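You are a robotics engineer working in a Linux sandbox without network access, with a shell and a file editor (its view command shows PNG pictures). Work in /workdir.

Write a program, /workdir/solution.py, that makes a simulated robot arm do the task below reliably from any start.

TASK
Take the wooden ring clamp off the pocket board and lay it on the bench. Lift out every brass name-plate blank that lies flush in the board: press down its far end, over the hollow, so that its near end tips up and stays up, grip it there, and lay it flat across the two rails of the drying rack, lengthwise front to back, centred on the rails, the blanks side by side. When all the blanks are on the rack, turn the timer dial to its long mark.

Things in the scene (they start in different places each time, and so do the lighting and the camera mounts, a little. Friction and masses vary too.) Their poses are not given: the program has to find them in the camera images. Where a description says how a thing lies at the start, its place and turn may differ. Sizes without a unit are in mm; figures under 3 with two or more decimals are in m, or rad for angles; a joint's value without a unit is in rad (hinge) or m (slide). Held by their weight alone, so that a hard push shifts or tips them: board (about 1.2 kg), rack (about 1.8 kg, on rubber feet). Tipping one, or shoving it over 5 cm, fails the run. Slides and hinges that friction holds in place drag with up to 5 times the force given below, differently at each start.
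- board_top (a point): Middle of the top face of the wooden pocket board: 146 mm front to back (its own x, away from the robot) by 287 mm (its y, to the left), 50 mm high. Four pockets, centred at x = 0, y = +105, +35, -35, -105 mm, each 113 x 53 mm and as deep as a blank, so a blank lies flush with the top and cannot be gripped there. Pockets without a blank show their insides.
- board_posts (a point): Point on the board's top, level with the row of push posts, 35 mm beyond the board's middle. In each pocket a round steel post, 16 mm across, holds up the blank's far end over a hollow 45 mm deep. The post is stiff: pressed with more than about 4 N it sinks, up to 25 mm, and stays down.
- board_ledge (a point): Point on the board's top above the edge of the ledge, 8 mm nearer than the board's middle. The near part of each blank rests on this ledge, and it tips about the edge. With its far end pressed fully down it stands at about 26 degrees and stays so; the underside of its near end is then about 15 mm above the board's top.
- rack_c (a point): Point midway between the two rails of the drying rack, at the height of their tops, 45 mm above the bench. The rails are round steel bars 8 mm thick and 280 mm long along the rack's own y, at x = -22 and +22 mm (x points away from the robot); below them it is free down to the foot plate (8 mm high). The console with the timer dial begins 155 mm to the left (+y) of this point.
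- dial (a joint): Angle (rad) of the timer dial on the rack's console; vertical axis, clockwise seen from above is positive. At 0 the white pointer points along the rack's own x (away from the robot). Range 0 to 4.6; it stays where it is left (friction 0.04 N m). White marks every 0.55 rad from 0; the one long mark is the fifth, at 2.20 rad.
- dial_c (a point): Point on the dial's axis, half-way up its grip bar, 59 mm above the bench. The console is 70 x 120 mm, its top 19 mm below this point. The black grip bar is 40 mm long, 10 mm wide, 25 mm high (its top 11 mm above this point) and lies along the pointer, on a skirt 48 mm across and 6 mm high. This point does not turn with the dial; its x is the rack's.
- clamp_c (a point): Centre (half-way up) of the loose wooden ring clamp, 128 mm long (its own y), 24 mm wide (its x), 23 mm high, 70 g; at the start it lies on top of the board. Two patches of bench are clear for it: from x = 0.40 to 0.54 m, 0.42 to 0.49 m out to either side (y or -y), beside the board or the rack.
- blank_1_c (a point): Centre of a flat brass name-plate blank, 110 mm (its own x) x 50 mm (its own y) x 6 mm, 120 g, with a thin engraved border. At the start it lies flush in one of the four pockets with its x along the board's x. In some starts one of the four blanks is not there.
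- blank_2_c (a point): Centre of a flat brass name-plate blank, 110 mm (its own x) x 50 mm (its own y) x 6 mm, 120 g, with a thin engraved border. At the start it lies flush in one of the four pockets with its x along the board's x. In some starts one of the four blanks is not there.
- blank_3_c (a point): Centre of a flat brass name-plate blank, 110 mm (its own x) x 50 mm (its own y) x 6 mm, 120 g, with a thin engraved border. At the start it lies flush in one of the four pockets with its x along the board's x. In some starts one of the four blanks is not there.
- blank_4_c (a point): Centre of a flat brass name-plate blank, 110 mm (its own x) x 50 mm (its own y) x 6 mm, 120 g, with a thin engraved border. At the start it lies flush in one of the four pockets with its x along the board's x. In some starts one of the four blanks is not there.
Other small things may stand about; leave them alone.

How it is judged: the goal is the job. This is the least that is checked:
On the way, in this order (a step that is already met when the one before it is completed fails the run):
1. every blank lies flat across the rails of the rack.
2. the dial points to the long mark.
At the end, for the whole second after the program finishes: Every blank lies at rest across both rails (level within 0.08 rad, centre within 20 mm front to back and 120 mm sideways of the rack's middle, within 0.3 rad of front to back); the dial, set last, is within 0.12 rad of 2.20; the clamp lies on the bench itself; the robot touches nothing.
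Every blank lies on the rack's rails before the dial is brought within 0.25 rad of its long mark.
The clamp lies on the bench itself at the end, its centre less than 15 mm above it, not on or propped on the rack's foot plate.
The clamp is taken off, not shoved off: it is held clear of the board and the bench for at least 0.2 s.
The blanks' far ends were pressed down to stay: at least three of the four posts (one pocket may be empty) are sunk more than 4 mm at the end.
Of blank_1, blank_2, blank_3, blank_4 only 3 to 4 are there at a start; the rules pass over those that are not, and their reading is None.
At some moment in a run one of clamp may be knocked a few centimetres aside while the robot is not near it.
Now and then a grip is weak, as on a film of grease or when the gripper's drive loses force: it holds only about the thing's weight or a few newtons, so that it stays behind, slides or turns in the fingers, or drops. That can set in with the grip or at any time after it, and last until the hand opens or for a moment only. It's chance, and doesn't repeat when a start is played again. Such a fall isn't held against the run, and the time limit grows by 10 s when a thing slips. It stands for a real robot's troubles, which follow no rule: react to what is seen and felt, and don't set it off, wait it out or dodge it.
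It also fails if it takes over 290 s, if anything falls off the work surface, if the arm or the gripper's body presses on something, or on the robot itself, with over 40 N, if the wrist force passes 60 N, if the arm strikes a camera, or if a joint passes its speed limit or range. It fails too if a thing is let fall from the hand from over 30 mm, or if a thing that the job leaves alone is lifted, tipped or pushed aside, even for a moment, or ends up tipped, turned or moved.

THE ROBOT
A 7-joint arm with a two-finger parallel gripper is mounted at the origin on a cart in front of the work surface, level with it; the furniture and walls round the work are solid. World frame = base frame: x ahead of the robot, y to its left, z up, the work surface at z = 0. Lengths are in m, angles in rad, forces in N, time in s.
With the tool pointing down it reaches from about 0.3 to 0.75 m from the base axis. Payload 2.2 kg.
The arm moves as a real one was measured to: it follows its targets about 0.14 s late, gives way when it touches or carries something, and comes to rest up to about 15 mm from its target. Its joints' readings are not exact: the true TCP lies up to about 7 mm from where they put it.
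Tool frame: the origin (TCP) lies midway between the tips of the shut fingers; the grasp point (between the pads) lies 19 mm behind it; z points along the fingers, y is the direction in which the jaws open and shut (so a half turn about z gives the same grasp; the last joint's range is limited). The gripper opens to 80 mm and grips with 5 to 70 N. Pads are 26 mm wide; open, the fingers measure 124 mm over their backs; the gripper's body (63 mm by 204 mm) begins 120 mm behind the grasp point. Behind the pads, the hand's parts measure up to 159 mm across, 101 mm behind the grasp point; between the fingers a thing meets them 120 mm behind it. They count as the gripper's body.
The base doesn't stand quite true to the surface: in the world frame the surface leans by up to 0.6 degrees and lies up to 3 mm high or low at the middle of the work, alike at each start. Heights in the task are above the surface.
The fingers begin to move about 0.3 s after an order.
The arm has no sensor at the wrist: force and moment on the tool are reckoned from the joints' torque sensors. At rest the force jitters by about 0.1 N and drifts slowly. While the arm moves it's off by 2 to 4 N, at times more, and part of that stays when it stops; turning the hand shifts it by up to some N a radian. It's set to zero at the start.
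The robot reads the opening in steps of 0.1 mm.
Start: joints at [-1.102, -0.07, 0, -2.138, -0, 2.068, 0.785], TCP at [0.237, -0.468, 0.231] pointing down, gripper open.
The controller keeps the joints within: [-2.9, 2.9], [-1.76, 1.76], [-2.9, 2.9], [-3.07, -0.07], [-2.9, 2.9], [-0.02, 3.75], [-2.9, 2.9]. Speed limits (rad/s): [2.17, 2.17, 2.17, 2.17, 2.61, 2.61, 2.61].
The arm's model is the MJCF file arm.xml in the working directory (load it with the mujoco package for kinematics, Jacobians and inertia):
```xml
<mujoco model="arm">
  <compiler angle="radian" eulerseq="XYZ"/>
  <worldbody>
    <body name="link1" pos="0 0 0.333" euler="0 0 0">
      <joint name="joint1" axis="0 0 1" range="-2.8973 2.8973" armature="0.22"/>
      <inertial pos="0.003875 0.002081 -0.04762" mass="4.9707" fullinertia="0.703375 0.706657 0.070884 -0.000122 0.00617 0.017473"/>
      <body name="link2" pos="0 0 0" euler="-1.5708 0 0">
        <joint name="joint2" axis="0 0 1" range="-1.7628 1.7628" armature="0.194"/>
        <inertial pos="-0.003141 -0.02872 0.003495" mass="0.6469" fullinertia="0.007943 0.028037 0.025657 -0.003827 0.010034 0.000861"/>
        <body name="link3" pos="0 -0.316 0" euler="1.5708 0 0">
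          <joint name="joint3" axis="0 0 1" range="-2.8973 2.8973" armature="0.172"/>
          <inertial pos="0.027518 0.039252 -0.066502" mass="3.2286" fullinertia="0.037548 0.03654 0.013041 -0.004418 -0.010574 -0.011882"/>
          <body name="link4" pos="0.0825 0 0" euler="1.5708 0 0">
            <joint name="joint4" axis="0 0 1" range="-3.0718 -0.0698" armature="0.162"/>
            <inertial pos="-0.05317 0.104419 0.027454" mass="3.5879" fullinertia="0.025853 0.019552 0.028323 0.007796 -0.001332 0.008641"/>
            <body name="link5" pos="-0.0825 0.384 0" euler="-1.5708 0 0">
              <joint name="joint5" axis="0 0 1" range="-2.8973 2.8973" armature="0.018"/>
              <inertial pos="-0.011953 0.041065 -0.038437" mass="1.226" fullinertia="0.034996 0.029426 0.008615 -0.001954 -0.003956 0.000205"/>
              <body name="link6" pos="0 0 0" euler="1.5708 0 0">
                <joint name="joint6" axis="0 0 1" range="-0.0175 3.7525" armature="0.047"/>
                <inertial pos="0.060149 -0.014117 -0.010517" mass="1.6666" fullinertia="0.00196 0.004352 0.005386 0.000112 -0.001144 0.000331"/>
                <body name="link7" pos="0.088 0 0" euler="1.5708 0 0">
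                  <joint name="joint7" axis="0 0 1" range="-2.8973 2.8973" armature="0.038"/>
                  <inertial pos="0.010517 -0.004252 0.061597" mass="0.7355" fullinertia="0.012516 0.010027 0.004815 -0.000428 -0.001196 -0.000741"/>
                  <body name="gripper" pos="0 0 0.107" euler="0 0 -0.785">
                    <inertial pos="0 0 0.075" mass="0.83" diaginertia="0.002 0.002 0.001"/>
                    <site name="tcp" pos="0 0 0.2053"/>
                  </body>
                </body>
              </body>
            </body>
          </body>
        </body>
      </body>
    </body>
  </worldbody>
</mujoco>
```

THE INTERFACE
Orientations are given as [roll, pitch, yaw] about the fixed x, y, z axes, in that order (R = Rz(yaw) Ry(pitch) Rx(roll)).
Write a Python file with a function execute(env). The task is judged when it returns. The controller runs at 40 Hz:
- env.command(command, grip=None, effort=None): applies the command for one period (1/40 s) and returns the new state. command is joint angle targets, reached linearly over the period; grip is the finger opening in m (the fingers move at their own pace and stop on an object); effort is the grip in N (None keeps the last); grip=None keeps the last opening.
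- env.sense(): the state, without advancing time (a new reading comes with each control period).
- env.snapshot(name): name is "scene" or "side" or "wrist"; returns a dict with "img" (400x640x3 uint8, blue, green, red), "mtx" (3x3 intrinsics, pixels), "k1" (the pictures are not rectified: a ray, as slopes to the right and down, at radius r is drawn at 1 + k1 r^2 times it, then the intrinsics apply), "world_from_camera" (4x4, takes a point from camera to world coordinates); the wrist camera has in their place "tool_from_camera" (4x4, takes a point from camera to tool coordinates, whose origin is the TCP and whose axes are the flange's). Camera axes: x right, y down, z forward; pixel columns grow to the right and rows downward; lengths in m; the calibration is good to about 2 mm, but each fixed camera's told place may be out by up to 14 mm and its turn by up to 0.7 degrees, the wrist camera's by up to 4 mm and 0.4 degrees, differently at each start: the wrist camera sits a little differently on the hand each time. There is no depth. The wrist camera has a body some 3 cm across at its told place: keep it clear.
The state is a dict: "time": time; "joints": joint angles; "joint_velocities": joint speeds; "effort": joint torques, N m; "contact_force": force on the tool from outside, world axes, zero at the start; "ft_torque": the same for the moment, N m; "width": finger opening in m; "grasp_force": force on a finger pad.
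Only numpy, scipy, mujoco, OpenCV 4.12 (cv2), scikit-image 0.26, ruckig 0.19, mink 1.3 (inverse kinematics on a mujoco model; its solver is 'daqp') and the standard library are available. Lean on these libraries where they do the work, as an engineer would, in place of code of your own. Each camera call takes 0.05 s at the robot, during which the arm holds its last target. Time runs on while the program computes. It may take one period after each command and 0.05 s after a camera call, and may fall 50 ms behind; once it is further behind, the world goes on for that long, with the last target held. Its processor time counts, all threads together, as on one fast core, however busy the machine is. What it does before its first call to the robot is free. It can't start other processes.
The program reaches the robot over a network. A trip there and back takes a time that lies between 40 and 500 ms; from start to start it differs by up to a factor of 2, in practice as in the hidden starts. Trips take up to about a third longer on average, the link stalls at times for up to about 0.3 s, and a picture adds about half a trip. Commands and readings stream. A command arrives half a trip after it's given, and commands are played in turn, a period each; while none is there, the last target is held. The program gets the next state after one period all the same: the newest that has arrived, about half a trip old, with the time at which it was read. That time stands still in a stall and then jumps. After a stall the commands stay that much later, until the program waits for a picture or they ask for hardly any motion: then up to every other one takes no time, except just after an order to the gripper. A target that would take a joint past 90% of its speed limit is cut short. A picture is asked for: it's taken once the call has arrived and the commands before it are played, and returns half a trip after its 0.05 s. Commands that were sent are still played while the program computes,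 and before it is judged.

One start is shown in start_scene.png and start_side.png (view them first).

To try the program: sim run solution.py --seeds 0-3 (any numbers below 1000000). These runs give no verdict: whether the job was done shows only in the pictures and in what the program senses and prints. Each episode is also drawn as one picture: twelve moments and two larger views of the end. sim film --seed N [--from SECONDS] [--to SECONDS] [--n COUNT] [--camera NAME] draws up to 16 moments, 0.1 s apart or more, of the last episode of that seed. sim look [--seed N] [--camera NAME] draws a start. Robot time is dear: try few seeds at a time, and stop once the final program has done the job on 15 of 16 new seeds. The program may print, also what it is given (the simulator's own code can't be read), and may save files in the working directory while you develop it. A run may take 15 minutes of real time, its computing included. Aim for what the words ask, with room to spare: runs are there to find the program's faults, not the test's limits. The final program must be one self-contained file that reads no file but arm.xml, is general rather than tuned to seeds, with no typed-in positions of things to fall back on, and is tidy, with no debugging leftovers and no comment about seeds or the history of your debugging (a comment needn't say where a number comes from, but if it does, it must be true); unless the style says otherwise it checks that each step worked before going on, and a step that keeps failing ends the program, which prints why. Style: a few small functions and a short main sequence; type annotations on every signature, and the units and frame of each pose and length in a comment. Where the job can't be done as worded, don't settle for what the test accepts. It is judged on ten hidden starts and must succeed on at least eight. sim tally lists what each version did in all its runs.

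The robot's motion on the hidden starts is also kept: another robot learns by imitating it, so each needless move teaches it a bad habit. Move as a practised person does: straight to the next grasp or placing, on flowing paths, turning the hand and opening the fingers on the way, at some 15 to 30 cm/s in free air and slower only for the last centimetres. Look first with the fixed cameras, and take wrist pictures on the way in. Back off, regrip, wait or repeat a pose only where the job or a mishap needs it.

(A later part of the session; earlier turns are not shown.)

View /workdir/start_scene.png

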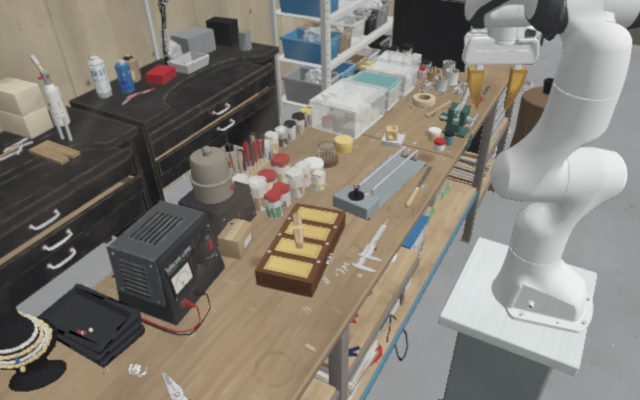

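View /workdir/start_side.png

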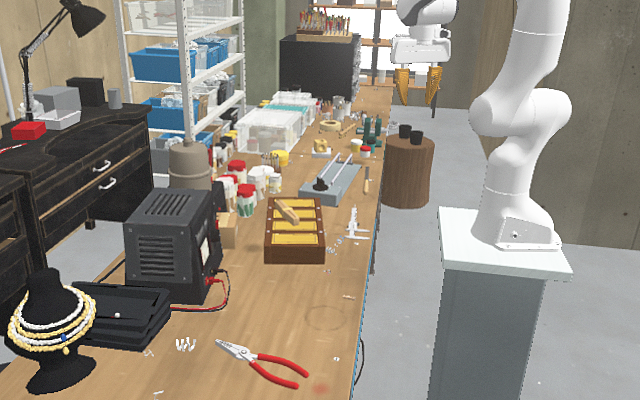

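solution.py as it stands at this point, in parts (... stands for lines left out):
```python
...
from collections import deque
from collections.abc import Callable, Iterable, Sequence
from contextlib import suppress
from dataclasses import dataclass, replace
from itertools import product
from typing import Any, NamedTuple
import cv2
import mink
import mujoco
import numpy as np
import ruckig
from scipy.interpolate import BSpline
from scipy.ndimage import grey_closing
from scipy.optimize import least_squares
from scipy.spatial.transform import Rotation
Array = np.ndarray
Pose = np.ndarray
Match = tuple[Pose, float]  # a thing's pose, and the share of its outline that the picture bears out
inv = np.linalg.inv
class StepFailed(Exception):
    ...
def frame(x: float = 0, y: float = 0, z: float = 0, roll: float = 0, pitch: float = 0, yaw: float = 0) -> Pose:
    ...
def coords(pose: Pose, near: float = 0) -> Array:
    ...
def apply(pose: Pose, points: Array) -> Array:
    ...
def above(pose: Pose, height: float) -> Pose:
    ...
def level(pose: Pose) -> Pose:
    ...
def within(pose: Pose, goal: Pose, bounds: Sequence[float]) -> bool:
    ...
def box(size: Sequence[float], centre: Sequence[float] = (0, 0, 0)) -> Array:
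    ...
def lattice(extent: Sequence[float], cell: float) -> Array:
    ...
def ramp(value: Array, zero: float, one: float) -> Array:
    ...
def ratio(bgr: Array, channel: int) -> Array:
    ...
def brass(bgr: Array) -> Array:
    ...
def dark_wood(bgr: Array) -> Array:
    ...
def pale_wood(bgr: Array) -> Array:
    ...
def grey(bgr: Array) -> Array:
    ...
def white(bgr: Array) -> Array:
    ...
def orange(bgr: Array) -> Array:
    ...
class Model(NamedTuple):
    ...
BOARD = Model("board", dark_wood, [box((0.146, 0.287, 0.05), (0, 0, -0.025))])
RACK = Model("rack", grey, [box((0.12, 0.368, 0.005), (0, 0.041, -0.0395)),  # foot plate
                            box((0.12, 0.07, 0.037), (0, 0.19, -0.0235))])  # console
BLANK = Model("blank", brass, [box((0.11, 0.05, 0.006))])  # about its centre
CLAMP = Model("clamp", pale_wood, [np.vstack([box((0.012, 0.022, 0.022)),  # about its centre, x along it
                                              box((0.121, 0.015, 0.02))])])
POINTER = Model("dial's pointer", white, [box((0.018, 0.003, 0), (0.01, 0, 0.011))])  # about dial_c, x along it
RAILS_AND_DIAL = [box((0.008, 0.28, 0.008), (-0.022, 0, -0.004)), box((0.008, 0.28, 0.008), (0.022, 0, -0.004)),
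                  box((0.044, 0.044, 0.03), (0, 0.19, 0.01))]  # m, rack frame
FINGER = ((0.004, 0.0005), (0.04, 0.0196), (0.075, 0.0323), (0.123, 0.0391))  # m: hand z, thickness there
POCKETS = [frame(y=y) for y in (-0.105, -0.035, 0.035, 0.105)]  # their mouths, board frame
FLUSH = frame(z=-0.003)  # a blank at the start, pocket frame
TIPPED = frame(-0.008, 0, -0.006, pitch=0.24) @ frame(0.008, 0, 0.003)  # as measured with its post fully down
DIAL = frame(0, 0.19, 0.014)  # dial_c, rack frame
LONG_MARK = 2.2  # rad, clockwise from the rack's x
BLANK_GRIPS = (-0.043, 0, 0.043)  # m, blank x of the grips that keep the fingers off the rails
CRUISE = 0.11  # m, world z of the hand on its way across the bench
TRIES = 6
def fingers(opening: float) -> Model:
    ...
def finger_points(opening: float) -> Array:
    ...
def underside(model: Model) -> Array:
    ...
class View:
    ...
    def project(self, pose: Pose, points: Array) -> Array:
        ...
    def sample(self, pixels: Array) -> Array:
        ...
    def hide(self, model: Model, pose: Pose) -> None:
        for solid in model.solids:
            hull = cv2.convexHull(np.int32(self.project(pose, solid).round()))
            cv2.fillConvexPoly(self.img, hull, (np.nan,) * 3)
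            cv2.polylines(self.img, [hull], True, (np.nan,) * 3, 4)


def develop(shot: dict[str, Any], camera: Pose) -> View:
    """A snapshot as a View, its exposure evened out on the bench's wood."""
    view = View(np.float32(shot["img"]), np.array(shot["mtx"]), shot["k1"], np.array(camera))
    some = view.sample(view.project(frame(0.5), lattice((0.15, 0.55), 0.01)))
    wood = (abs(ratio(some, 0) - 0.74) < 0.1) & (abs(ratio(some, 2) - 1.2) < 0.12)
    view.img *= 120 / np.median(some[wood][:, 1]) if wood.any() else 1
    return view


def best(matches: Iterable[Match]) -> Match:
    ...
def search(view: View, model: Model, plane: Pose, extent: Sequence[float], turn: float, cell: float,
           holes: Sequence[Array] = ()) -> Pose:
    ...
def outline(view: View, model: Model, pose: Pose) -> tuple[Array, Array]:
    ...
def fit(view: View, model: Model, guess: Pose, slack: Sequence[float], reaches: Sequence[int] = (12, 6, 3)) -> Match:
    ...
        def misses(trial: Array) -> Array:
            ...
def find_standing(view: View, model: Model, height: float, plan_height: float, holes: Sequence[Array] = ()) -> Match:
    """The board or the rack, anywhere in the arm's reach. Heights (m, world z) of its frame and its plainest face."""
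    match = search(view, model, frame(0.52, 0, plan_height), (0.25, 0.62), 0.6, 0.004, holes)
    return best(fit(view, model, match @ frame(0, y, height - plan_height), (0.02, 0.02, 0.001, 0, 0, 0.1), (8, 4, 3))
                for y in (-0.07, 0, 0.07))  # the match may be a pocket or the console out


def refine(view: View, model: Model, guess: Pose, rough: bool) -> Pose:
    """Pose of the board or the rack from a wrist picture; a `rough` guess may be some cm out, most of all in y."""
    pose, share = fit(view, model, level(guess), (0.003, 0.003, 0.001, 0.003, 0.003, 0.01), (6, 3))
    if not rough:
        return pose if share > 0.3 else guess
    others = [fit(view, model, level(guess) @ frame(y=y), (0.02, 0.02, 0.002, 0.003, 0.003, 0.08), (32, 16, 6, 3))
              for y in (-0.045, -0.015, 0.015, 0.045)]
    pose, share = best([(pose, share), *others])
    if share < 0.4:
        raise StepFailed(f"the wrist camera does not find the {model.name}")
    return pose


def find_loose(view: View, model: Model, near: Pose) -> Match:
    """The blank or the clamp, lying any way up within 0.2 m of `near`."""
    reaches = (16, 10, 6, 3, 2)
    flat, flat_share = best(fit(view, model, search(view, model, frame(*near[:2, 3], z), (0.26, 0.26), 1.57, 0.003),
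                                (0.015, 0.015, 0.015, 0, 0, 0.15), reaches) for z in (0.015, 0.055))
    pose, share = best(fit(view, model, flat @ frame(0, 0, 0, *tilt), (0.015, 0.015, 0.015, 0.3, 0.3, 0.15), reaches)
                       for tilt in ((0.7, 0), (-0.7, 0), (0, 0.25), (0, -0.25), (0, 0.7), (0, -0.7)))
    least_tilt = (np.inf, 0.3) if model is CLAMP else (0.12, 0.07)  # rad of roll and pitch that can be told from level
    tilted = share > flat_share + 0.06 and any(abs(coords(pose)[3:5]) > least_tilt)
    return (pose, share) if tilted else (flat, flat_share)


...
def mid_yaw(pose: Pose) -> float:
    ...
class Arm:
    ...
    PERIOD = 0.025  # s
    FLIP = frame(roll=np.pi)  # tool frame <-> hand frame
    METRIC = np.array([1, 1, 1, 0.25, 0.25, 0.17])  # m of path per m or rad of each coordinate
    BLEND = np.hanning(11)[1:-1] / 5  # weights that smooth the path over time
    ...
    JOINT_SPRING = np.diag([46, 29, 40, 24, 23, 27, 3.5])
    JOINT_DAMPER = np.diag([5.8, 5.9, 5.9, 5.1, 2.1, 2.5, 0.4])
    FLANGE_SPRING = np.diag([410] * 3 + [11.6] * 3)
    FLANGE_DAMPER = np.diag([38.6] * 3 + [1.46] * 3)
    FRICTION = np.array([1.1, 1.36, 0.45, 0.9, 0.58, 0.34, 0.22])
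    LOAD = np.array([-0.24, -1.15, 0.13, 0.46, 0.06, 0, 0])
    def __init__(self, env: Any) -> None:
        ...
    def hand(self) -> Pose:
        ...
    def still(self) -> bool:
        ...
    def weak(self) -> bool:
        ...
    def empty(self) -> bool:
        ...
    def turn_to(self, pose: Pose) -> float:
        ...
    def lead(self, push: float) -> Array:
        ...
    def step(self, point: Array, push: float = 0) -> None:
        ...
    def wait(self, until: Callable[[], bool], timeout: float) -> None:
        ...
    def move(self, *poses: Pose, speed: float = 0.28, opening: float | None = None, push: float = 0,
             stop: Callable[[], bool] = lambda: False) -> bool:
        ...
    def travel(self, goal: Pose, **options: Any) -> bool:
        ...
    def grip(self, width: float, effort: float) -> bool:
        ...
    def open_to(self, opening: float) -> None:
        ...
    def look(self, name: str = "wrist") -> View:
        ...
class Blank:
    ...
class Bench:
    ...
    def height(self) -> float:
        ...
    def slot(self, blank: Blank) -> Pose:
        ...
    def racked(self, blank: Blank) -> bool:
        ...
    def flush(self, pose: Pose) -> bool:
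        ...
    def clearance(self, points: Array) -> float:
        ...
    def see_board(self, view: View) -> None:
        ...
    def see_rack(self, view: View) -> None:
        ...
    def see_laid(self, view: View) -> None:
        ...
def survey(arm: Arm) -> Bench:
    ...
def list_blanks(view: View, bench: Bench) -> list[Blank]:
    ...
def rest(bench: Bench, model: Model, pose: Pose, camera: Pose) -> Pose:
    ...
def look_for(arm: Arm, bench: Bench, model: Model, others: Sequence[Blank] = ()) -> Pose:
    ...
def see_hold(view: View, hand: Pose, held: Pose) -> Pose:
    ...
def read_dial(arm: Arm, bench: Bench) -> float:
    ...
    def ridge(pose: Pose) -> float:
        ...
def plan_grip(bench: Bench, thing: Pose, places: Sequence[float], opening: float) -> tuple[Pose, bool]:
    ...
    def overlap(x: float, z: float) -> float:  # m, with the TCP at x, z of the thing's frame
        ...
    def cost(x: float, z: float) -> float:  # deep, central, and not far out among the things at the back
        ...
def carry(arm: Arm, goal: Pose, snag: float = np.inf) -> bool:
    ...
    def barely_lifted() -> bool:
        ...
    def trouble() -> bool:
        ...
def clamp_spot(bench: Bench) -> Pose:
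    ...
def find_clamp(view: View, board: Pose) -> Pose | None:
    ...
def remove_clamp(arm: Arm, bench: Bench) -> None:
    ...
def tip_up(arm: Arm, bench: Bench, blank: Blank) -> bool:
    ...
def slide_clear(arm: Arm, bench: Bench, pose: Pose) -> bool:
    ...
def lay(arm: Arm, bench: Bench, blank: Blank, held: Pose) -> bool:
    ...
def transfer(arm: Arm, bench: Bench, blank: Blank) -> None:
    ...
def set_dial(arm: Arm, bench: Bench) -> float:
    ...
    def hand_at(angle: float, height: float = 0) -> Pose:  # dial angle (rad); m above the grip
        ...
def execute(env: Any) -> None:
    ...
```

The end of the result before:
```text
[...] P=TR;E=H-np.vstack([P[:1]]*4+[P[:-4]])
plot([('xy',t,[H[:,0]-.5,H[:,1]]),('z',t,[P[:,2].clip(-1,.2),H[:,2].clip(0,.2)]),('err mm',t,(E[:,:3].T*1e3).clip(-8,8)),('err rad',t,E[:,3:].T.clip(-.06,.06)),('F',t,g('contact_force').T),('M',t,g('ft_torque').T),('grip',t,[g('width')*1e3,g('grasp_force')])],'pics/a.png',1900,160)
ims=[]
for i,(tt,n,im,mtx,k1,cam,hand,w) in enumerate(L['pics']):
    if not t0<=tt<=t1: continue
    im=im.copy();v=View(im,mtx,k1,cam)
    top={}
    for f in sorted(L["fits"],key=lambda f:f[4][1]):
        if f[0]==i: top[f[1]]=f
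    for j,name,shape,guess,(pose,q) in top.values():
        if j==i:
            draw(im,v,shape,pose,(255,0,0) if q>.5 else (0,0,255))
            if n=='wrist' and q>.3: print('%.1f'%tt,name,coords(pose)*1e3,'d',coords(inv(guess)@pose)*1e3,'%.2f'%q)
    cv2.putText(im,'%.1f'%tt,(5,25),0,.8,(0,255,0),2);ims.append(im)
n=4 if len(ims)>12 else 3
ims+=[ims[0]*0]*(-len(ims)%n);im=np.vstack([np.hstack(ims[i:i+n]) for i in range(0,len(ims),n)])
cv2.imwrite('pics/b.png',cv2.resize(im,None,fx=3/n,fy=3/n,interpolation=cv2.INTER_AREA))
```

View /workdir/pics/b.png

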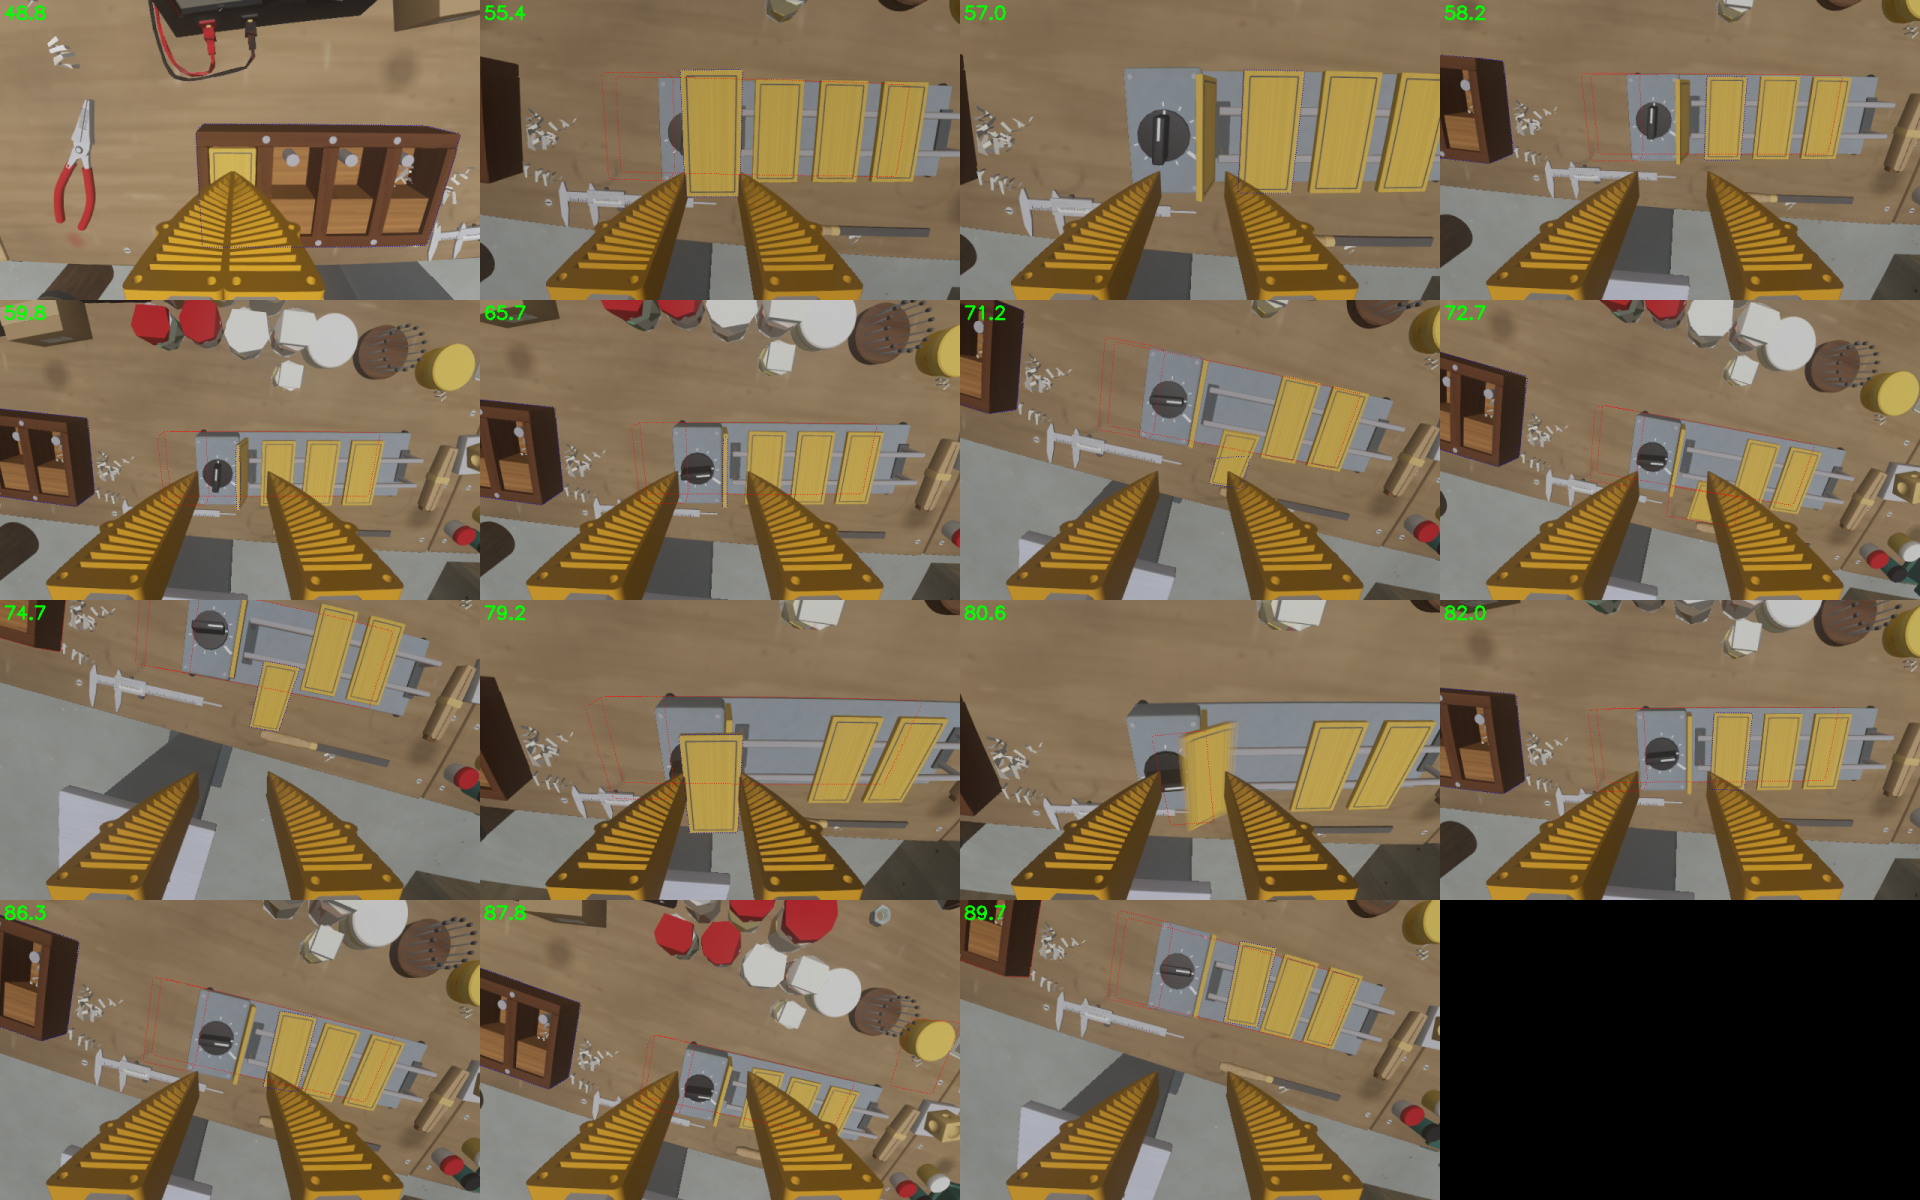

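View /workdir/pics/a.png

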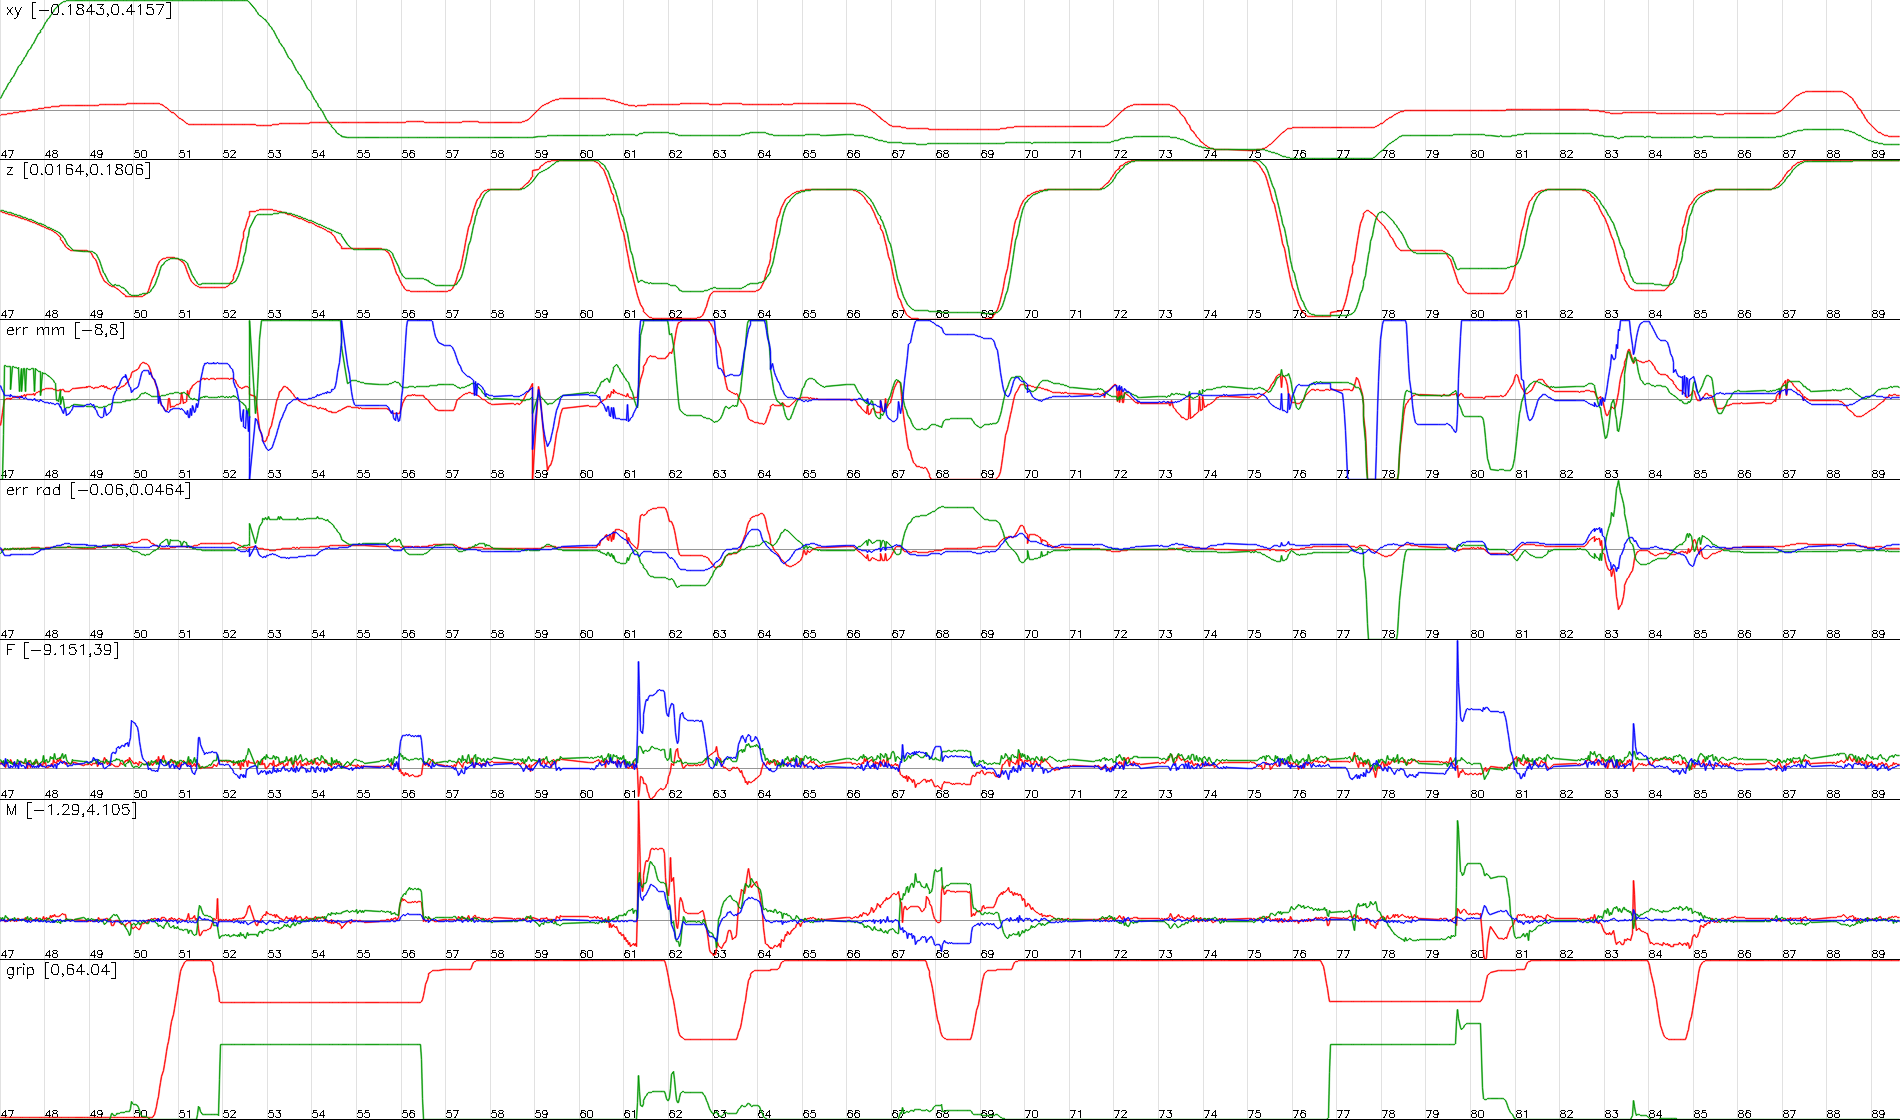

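```bash
cd /workdir && ls data; cat dev/t1.py | head -30; cat > dev/t20.py <<'P'
from t1 import *
L=pickle.load(open('data/r100.pkl','rb'))
for j,name,shape,guess,(pose,q) in L['fits']:
    if name in('grey','dark_wood') and L['pics'][j][0]<36: print(j,'%.1f'%L['pics'][j][0],name,coords(guess)[[0,1,2,5]]*1e3,coords(pose)[[0,1,2,5]]*1e3,'%.2f'%q)
ims=[]
for j in (2,5,8):
    tt,n,im,mtx,k1,cam,hand,w=L['pics'][j]
    v=develop(dict(img=im,mtx=mtx,k1=k1),cam)
    im=im.copy()
    f=max([f for f in L['fits'] if f[0]==j and f[1]=='grey'],key=lambda f:f[4][1])
    draw(im,v,f[2],f[4][0],(0,0,255))
    ims.append(np.hstack([im,cv2.cvtColor(np.uint8(grey(v.img)*255),8)]))
cv2.imwrite('pics/b.png',cv2.resize(np.vstack(ims),None,fx=1.4,fy=1.4))
P
PYTHONPATH=.:dev python dev/t20.py
```

View /workdir/pics/b.png

```text
d10.pkl
d12.pkl
d9.pkl
drop10.pkl
drop9.pkl
e12.pkl
e18.pkl
e2.pkl
ex0.pkl
first.pkl
plant.npy
r0.pkl
r1.pkl
r10.pkl
r100.pkl
r12.pkl
r13.pkl
r15.pkl
r18.pkl
r19.pkl
r2.pkl
r3.pkl
r4.pkl
r5.pkl
r6.pkl
r7.pkl
r9.pkl
run_9b47efa6.pkl
run_df107439.pkl
s0.pkl
s1.pkl
s10.pkl
s11.pkl
s12.pkl
s13.pkl
s14.pkl
s15.pkl
s16.pkl
s17.pkl
s18.pkl
s19.pkl
s2.pkl
s20.pkl
s21.pkl
s22.pkl
s23.pkl
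s3.pkl
s4.pkl
s5.pkl
s6.pkl
s7.pkl
s8.pkl
s9.pkl
import sys; sys.path[:0]=['.','dev']
from solution import *
import pickle,time
cv2.setNumThreads(1)
np.set_printoptions(precision=1,suppress=True,linewidth=170)
def draw(im,view,shape,pose,col=(0,0,255),k=1):
    for u in view.project(pose,outline(view,Model('',None,shape),pose)[0]): cv2.circle(im,tuple(((u+.5)*k).astype(int).tolist()),0 if k<2 else 1,col,-1)
Traceback (most recent call last):
  File "/workdir/dev/t20.py", line 1, in <module>
    from t1 import *
  File "/workdir/dev/t1.py", line 2, in <module>
    from solution import *
  File "/workdir/solution.py", line 15, in <module>
    import cv2
ModuleNotFoundError: No module named 'cv2'
```

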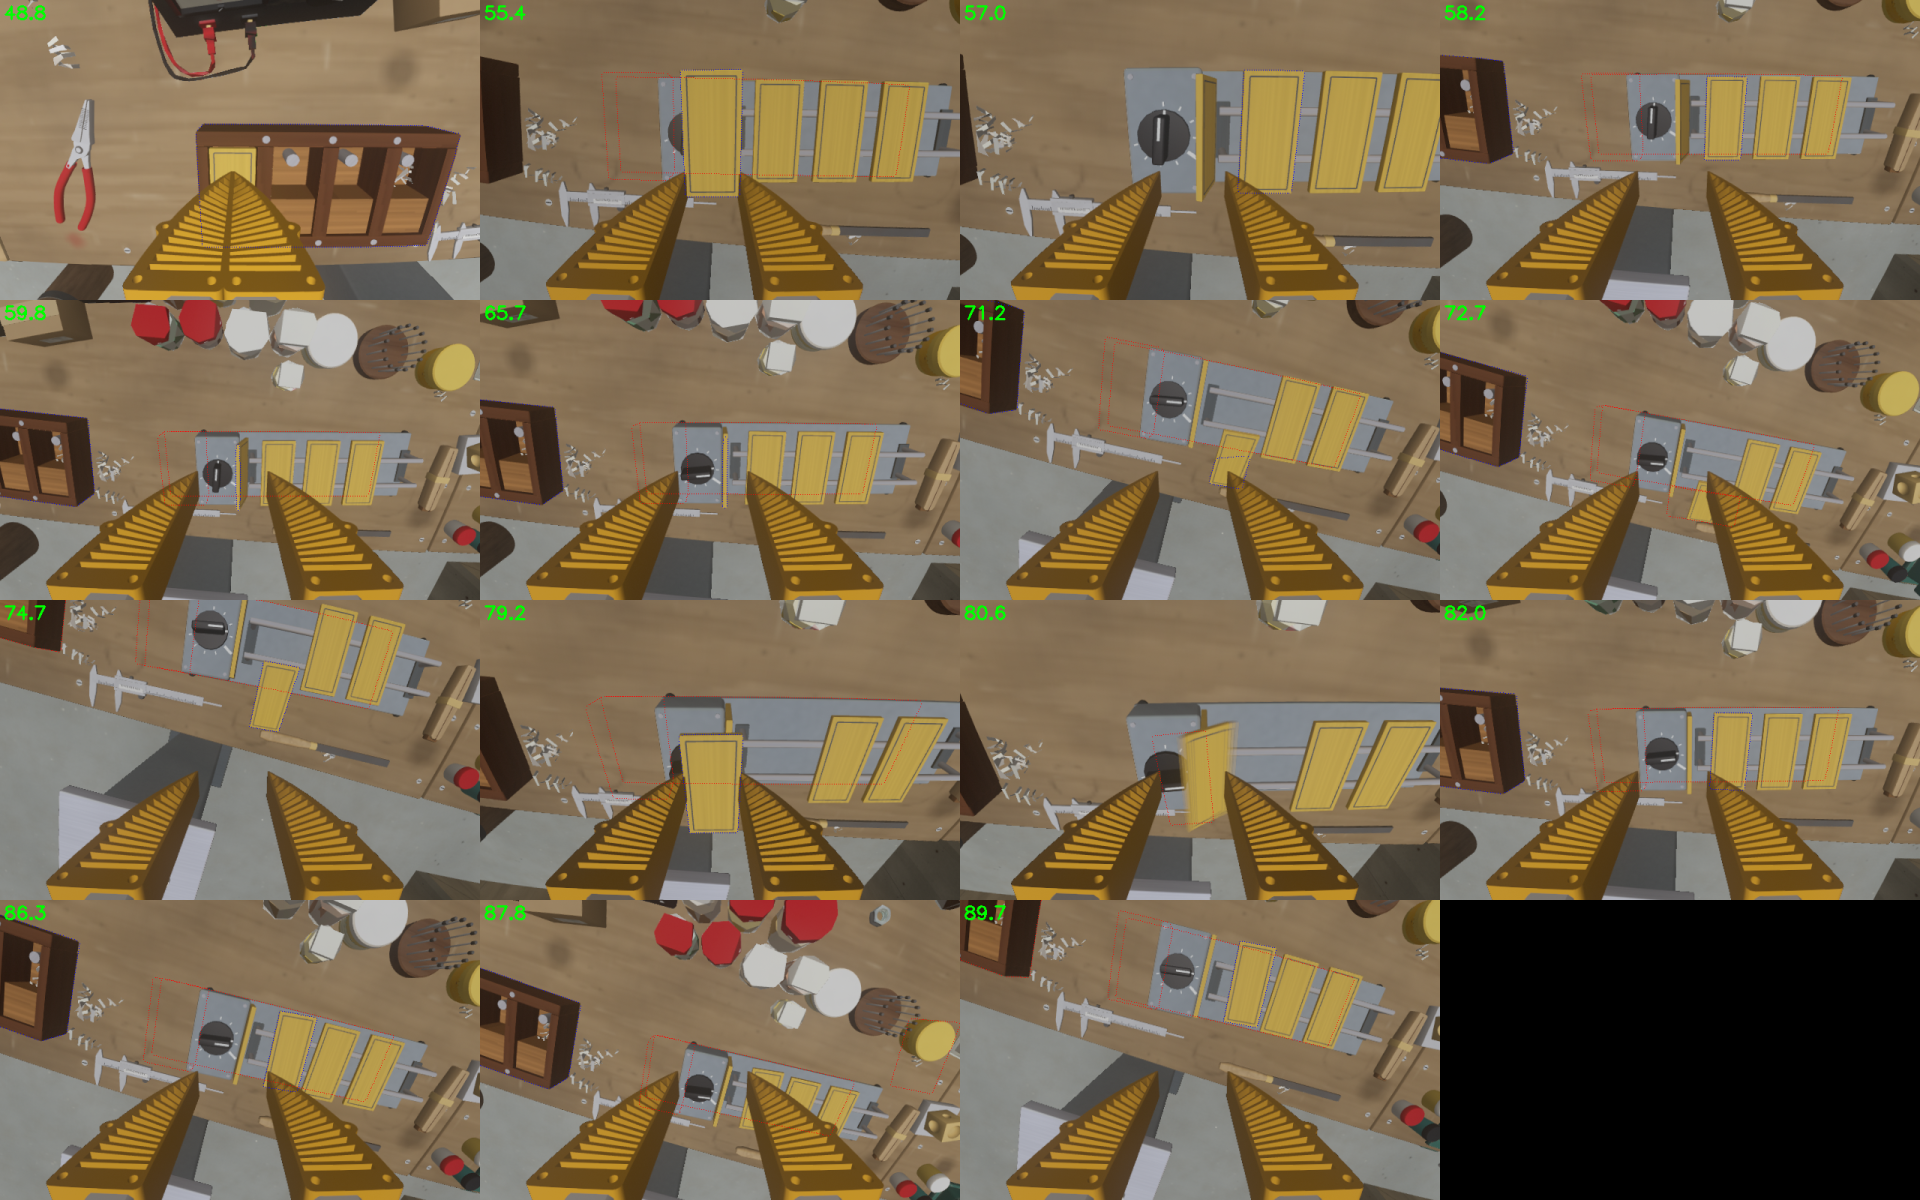

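```bash
cd /workdir && python dev/t20.py
```

View /workdir/pics/b.png

```text
1 0.2 dark_wood [484.9 223.6  50.  -40. ] [487.3 200.4  49.6 -23.9] 0.46
1 0.2 dark_wood [487.7 293.5  50.  -40. ] [489.5 297.7  49.3 -22.8] 0.85
1 0.2 dark_wood [490.5 363.5  50.  -40. ] [490.9 363.2  49.4 -21.3] 0.47
1 0.2 dark_wood [488.6 245.2  50.   30. ] [489.1 238.3  49.7   2.8] 0.25
1 0.2 dark_wood [486.5 315.1  50.   30. ] [488.  318.1  48.4   7.9] 0.73
1 0.2 dark_wood [484.4 385.1  50.   30. ] [487.5 389.4  49.3  -4.7] 0.38
1 0.2 grey [ 517.1 -331.9   45.   100. ] [ 519.8 -340.3   45.2   97. ] 0.35
1 0.2 grey [ 510.1 -262.3   45.   100. ] [ 513.7 -275.3   45.4   91.8] 0.68
1 0.2 grey [ 503.1 -192.6   45.   100. ] [ 509.2 -224.2   45.3   96.3] 0.33
1 0.2 grey [ 524.7 -287.    45.   100. ] [ 520.2 -240.7   44.8  103.8] 0.79
1 0.2 grey [ 517.7 -217.3   45.   100. ] [ 520.2 -238.1   45.1  104.3] 0.79
1 0.2 grey [ 510.7 -147.7   45.   100. ] [ 514.8 -184.5   45.2  106.3] 0.35
2 0.5 grey [ 520.2 -238.1   45.1  104.3] [ 513.7 -242.8   45.7   97.9] 0.47
2 0.5 grey [ 524.9 -282.8   45.1  104.3] [ 513.7 -260.6   48.3   97.5] 0.68
2 0.5 grey [ 521.8 -253.    45.1  104.3] [ 513.7 -260.6   48.3   97.1] 0.68
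2 0.5 grey [ 518.6 -223.2   45.1  104.3] [ 513.7 -260.5   48.2   97.2] 0.68
2 0.5 grey [ 515.5 -193.3   45.1  104.3] [ 509.9 -214.3   47.3   95.2] 0.45
3 4.8 dark_wood [489.5 297.7  49.3 -22.8] [486.7 306.4  49.4 -25.3] 0.73
3 4.8 dark_wood [488.5 252.8  49.3 -22.8] [485.1 243.5  49.2 -25.3] 0.69
3 4.8 dark_wood [489.2 282.7  49.3 -22.8] [486.8 308.1  50.3 -24.3] 0.89
3 4.8 dark_wood [489.9 312.7  49.3 -22.8] [486.8 308.2  50.3 -24.2] 0.88
3 4.8 dark_wood [490.5 342.7  49.3 -22.8] [488.3 371.5  49.4 -24.8] 0.88
4 15.0 dark_wood [486.8 308.1  50.3 -24.3] [485.5 308.9  50.7 -26.6] 0.83
4 15.0 dark_wood [485.7 263.1  50.3 -24.3] [483.9 246.3  49.4 -24.2] 0.53
4 15.0 dark_wood [486.4 293.1  50.3 -24.3] [485.6 308.9  50.7 -26.8] 0.84
4 15.0 dark_wood [487.1 323.1  50.3 -24.3] [485.6 308.9  50.7 -26.8] 0.84
4 15.0 dark_wood [487.8 353.1  50.3 -24.3] [487.2 379.9  49.2 -24.7] 0.67
5 21.4 grey [ 513.7 -260.6   48.3   97.5] [ 513.  -260.5   46.9   90.3] 0.59
5 21.4 grey [ 518.1 -305.4   48.3   97.5] [ 518.  -315.2   46.3   90.8] 0.38
5 21.4 grey [ 515.2 -275.5   48.3   97.5] [ 513.  -260.5   46.7   89.8] 0.59
5 21.4 grey [ 512.2 -245.7   48.3   97.5] [ 513.  -260.6   46.7   89.8] 0.59
5 21.4 grey [ 509.3 -215.8   48.3   97.5] [ 507.7 -201.4   46.8   89.7] 0.60
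7 26.4 dark_wood [485.6 308.9  50.7 -26.8] [484.9 309.4  51.3 -24.8] 0.85
7 26.4 dark_wood [484.4 263.9  50.7 -26.8] [483.2 246.   49.3 -23.5] 0.46
7 26.4 dark_wood [485.2 293.9  50.7 -26.8] [484.9 309.5  51.3 -24.9] 0.85
7 26.4 dark_wood [486.  323.8  50.7 -26.8] [484.9 309.5  51.3 -25. ] 0.85
7 26.4 dark_wood [486.8 353.8  50.7 -26.8] [486.4 373.6  49.7 -24.9] 0.43
8 33.0 grey [ 507.7 -201.4   46.8   89.7] [ 506.8 -202.6   48.    69.3] 0.18
```

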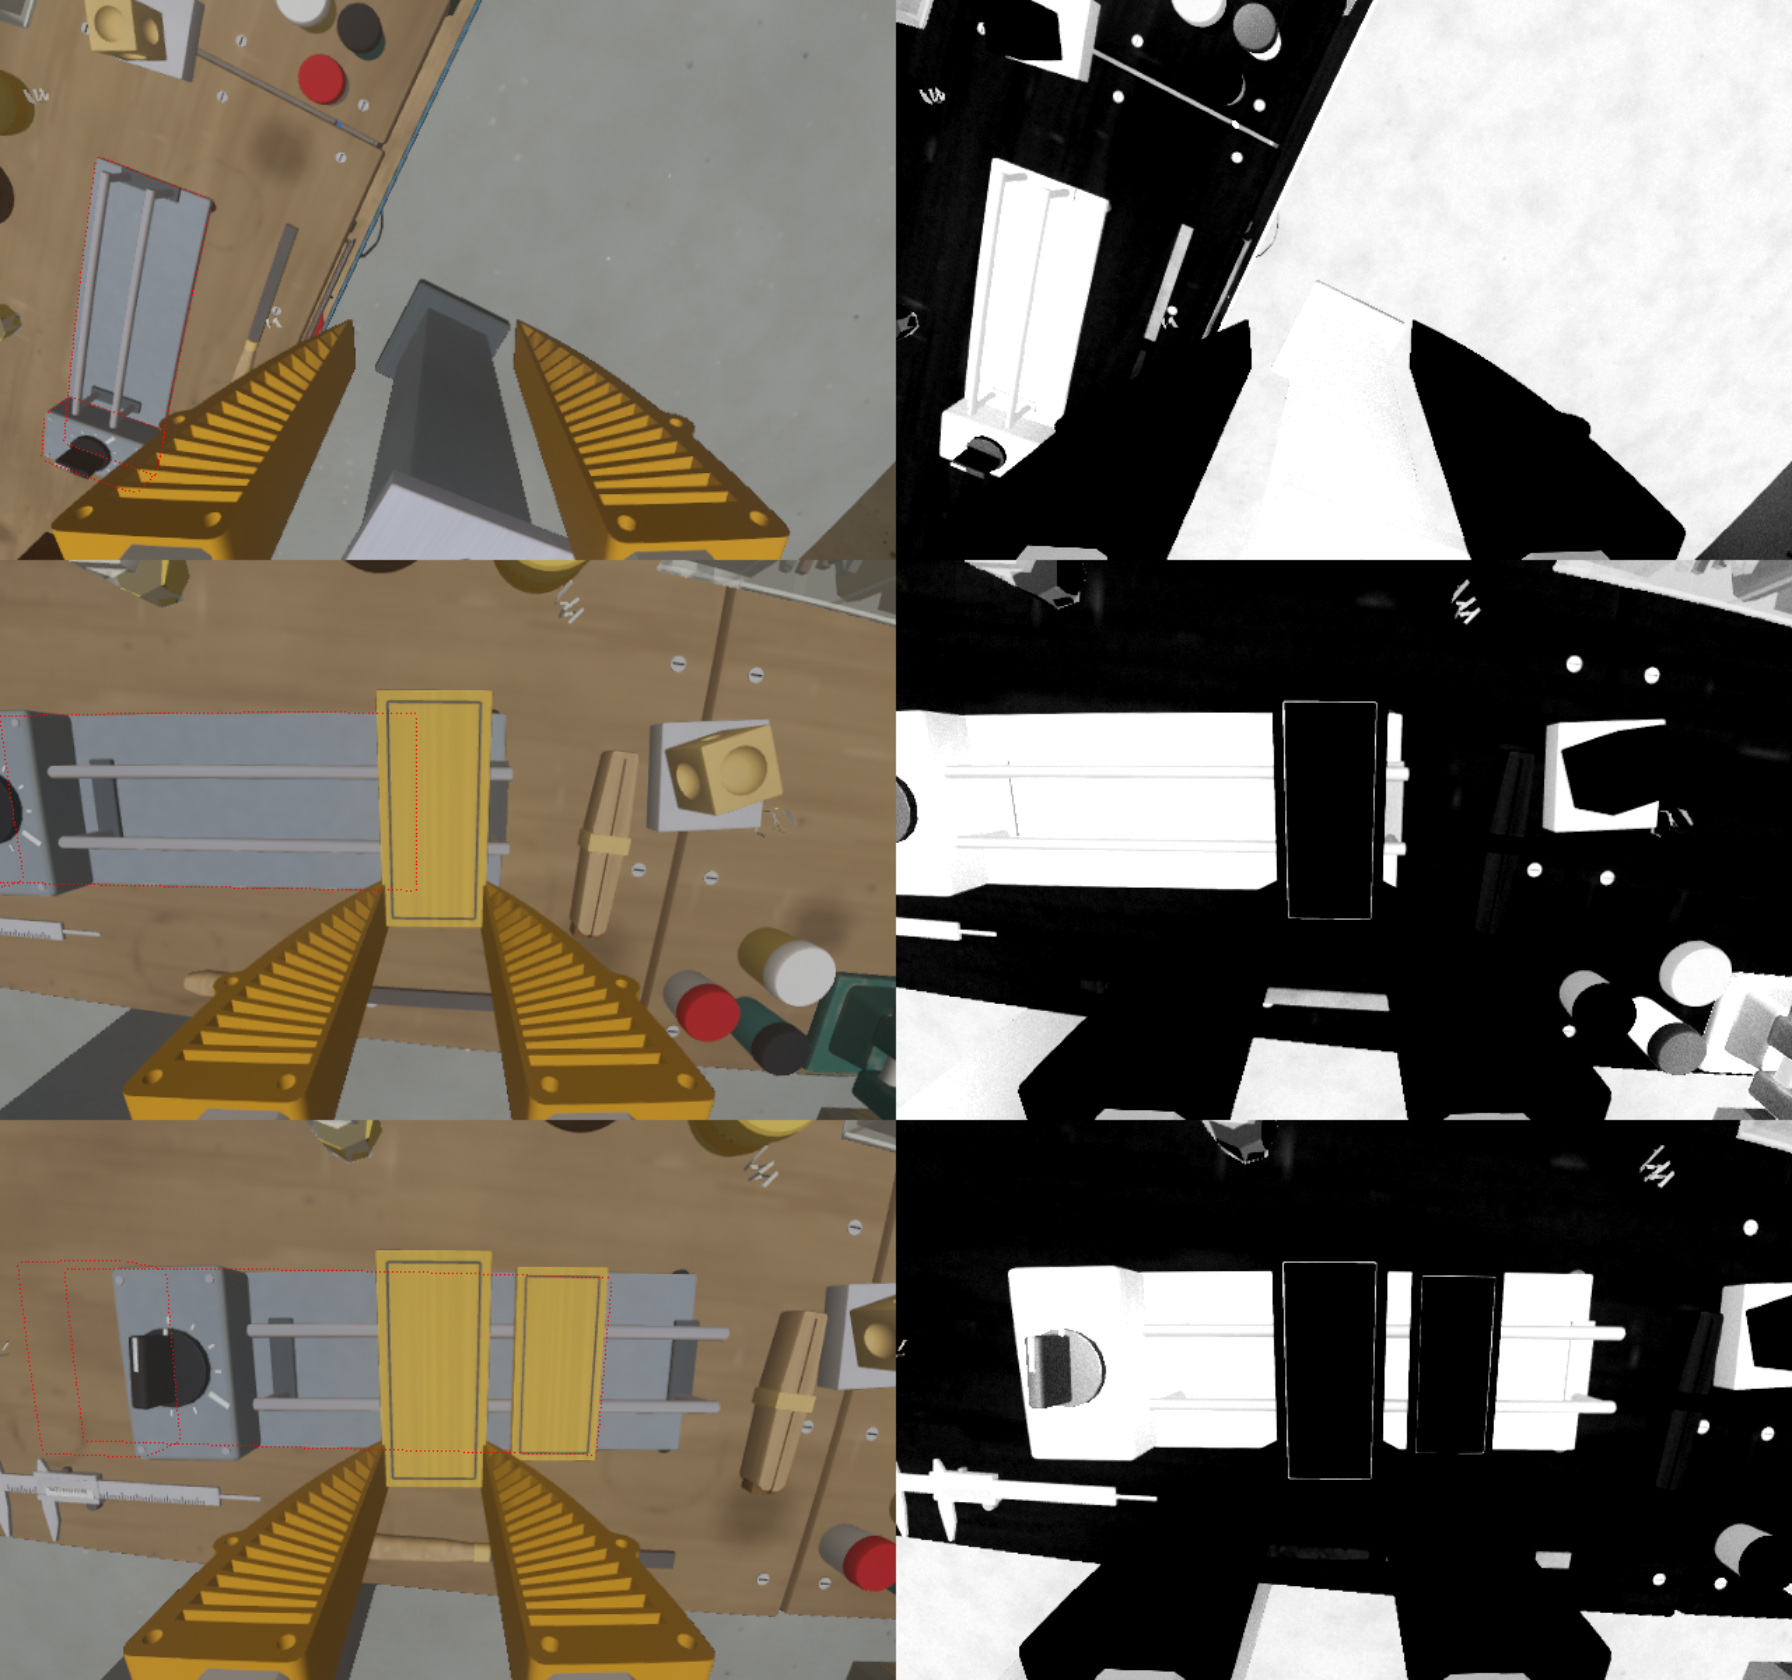

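```bash
cd /workdir && cp solution.py dev/v17.py && python - <<'P'
s=open('solution.py').read()
def between(a,b,new):
    global s
    i=s.index(a);j=s.index(b,i);s=s[:i]+new+s[j:]
def rep(a,b):
    global s
    assert s.count(a)==1,a
    s=s.replace(a,b)
between('def refine(','def find_loose(','''def refine(view: View, model: Model, guess: Pose) -> Pose:
    """Pose of the board or the rack from a wrist picture; `guess` may be some cm out, most of all in y.

    The long sides of an outline fit just as well when it is slid along them, so a distant fit
    is taken only if it also covers clearly more of the thing, and less bench, than the near one.
    """
    evidence = np.nan_to_num((model.tint(view.img) - 0.4) * (1 - brass(view.img)))

    def cover(match: Match) -> float:
        return evidence[view.silhouette(model, match[0])].sum() if match[1] > 0.3 else 0

    close = fit(view, model, level(guess), (0.003, 0.003, 0.001, 0.003, 0.003, 0.01), (6, 3))
    wide = [fit(view, model, level(guess) @ frame(y=y), (0.02, 0.02, 0.002, 0.003, 0.003, 0.08), (32, 16, 6, 3))
            for y in (-0.045, -0.015, 0.015, 0.045)]
    near = best([close] + [match for match in wide if abs(match[0] - guess)[1, 3] < 0.012])
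    distant = max(wide, key=cover)
    match = distant if cover(distant) > 1.02 * cover(near) else near
    if cover(match) <= 0:
        raise StepFailed(f"the wrist camera does not find the {model.name}")
    return match[0]


''')
between('    def hide(','def develop(','''    def silhouette(self, model: Model, pose: Pose, margin: int = 0) -> Array:
        """Mask of the pixels that a thing covers, and `margin` more all round."""
        mask = np.zeros(self.img.shape[:2], np.uint8)
        for solid in model.solids:
            hull = cv2.convexHull(np.int32(self.project(pose, solid).round()))
            cv2.fillConvexPoly(mask, hull, 1)
            cv2.polylines(mask, [hull], True, 1, 2 * margin)
        return mask > 0

    def hide(self, model: Model, pose: Pose) -> None:
        self.img[self.silhouette(model, pose, 2)] = np.nan


''')
open('solution.py','w').write(s)
P
cat > dev/t21.py <<'P'
from t1 import *
import glob,solution
from multiprocessing import Pool
def views(L):
    for j,(tt,n,im,mtx,k1,cam,hand,w) in enumerate(L['pics']):
        if n!='wrist': continue
        v=develop(dict(img=im,mtx=mtx,k1=k1),cam); v.hide(fingers(w),hand); yield j,tt,v
def bare(view):
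    b=replace(view,img=view.img.copy()); b.img[cv2.dilate(np.nan_to_num(brass(view.img)), np.ones((3, 3))) > 0.6] = np.nan; return b
def truths(L,name):
    top={}
    for f in sorted(L['fits'],key=lambda f:f[4][1]):
        if f[1]==name and L['pics'][f[0]][1]=='wrist': top[f[0]]=f[4][0]
    T=frame(*np.median([coords(p) for p in top.values()],0))
    return top,T
def job(fn):
    L=pickle.load(open(fn,'rb'));out=[]
    if len(L['pics'][0])!=8: return ''
    rng=np.random.default_rng(0)
    for M in (BOARD,RACK):
        try: top,T=truths(L,M.tint.__name__)
        except Exception: continue
        if 'r100' in fn and M is RACK: T=top[2]
        for j,tt,v in views(L):
            if j not in top: continue
            if M is RACK: v=bare(v)
            r=[];t=time.process_time()
            for dy in (0,0.004,-0.01,0.018,-0.03,0.04,-0.06,0.065):
                g=T@frame(rng.normal()*min(abs(dy),.008),dy,0,yaw=rng.normal()*min(abs(dy),.03))
                try: r.append(coords(inv(T)@refine(v,M,g))[1]*1e3)
                except StepFailed: r.append(np.nan)
            r=np.array(r)
            out.append(('BAD ' if not abs(r).max()<6 else 'ok ')+f'{fn} {M.name} {tt:.1f} z{L["pics"][j][6][2,3]:.2f} {r} {(time.process_time()-t)/8:.3f}')
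    return '\n'.join(out)
if __name__=='__main__':
    print('\n'.join(Pool(8).map(job,sorted(glob.glob('data/r[0-9]*.pkl')))))
P
python dev/t21.py > dev/t21.log 2>&1; grep -c ^ok dev/t21.log; grep -v ^ok dev/t21.log; grep r100 dev/t21.log | head -8
```

```text
66
numpy/_core/fromnumeric.py:3860: RuntimeWarning: Mean of empty slice.
  return _methods._mean(a, axis=axis, dtype=dtype,
numpy/_core/_methods.py:144: RuntimeWarning: invalid value encountered in scalar divide
  ret = ret.dtype.type(ret / rcount)
numpy/_core/fromnumeric.py:3860: RuntimeWarning: Mean of empty slice.
  return _methods._mean(a, axis=axis, dtype=dtype,
numpy/_core/_methods.py:144: RuntimeWarning: invalid value encountered in scalar divide
  ret = ret.dtype.type(ret / rcount)
numpy/_core/fromnumeric.py:3860: RuntimeWarning: Mean of empty slice.
  return _methods._mean(a, axis=axis, dtype=dtype,
numpy/_core/_methods.py:144: RuntimeWarning: invalid value encountered in scalar divide
  ret = ret.dtype.type(ret / rcount)
numpy/_core/fromnumeric.py:3860: RuntimeWarning: Mean of empty slice.
  return _methods._mean(a, axis=axis, dtype=dtype,
numpy/_core/_methods.py:144: RuntimeWarning: invalid value encountered in scalar divide
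  ret = ret.dtype.type(ret / rcount)
numpy/_core/fromnumeric.py:3860: RuntimeWarning: Mean of empty slice.
  return _methods._mean(a, axis=axis, dtype=dtype,
numpy/_core/_methods.py:144: RuntimeWarning: invalid value encountered in scalar divide
  ret = ret.dtype.type(ret / rcount)
numpy/_core/fromnumeric.py:3860: RuntimeWarning: Mean of empty slice.
  return _methods._mean(a, axis=axis, dtype=dtype,
numpy/_core/_methods.py:144: RuntimeWarning: invalid value encountered in scalar divide
  ret = ret.dtype.type(ret / rcount)






BAD data/r18.pkl rack 51.3 z0.08 [ 0.2  0.3  0.3  0.2  0.2  0.2  0.2 25.3] 0.104
BAD data/r18.pkl rack 63.1 z0.08 [-0.6 -0.5 -0.5 -0.6 -0.5 -0.5 -0.6 16.4] 0.100

BAD data/r2.pkl rack 44.3 z0.08 [-0.3 -0.2 -0.3 -0.3 -0.3 -0.3 -0.3 12. ] 0.102





ok data/r100.pkl board 4.8 z0.16 [-0.9 -0.9 -0.9 -0.8 -0.9 -0.9 -0.8 -0.8] 0.073
ok data/r100.pkl board 15.0 z0.09 [-0.2 -0.1 -0.1 -0.2 -0.2 -0.1 -0.2 -0.1] 0.078
ok data/r100.pkl board 26.4 z0.09 [0.4 0.4 0.4 0.4 0.4 0.4 0.4 0.4] 0.080
ok data/r100.pkl board 37.6 z0.09 [-0.1 -0.1 -0.1 -0.1 -0.1 -0.1 -0.1 -0.1] 0.079
ok data/r100.pkl board 48.8 z0.09 [0.3 0.3 0.3 0.3 0.3 0.3 0.3 0.3] 0.084
ok data/r100.pkl board 58.2 z0.15 [0.2 0.2 0.2 0.1 0.2 0.3 0.2 0.3] 0.068
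ok data/r100.pkl board 59.8 z0.18 [1.1 1.  1.  1.1 1.  1.1 1.  1.1] 0.069
ok data/r100.pkl board 65.7 z0.15 [0.5 0.4 0.5 0.4 0.4 0.5 0.4 0.5] 0.066
```

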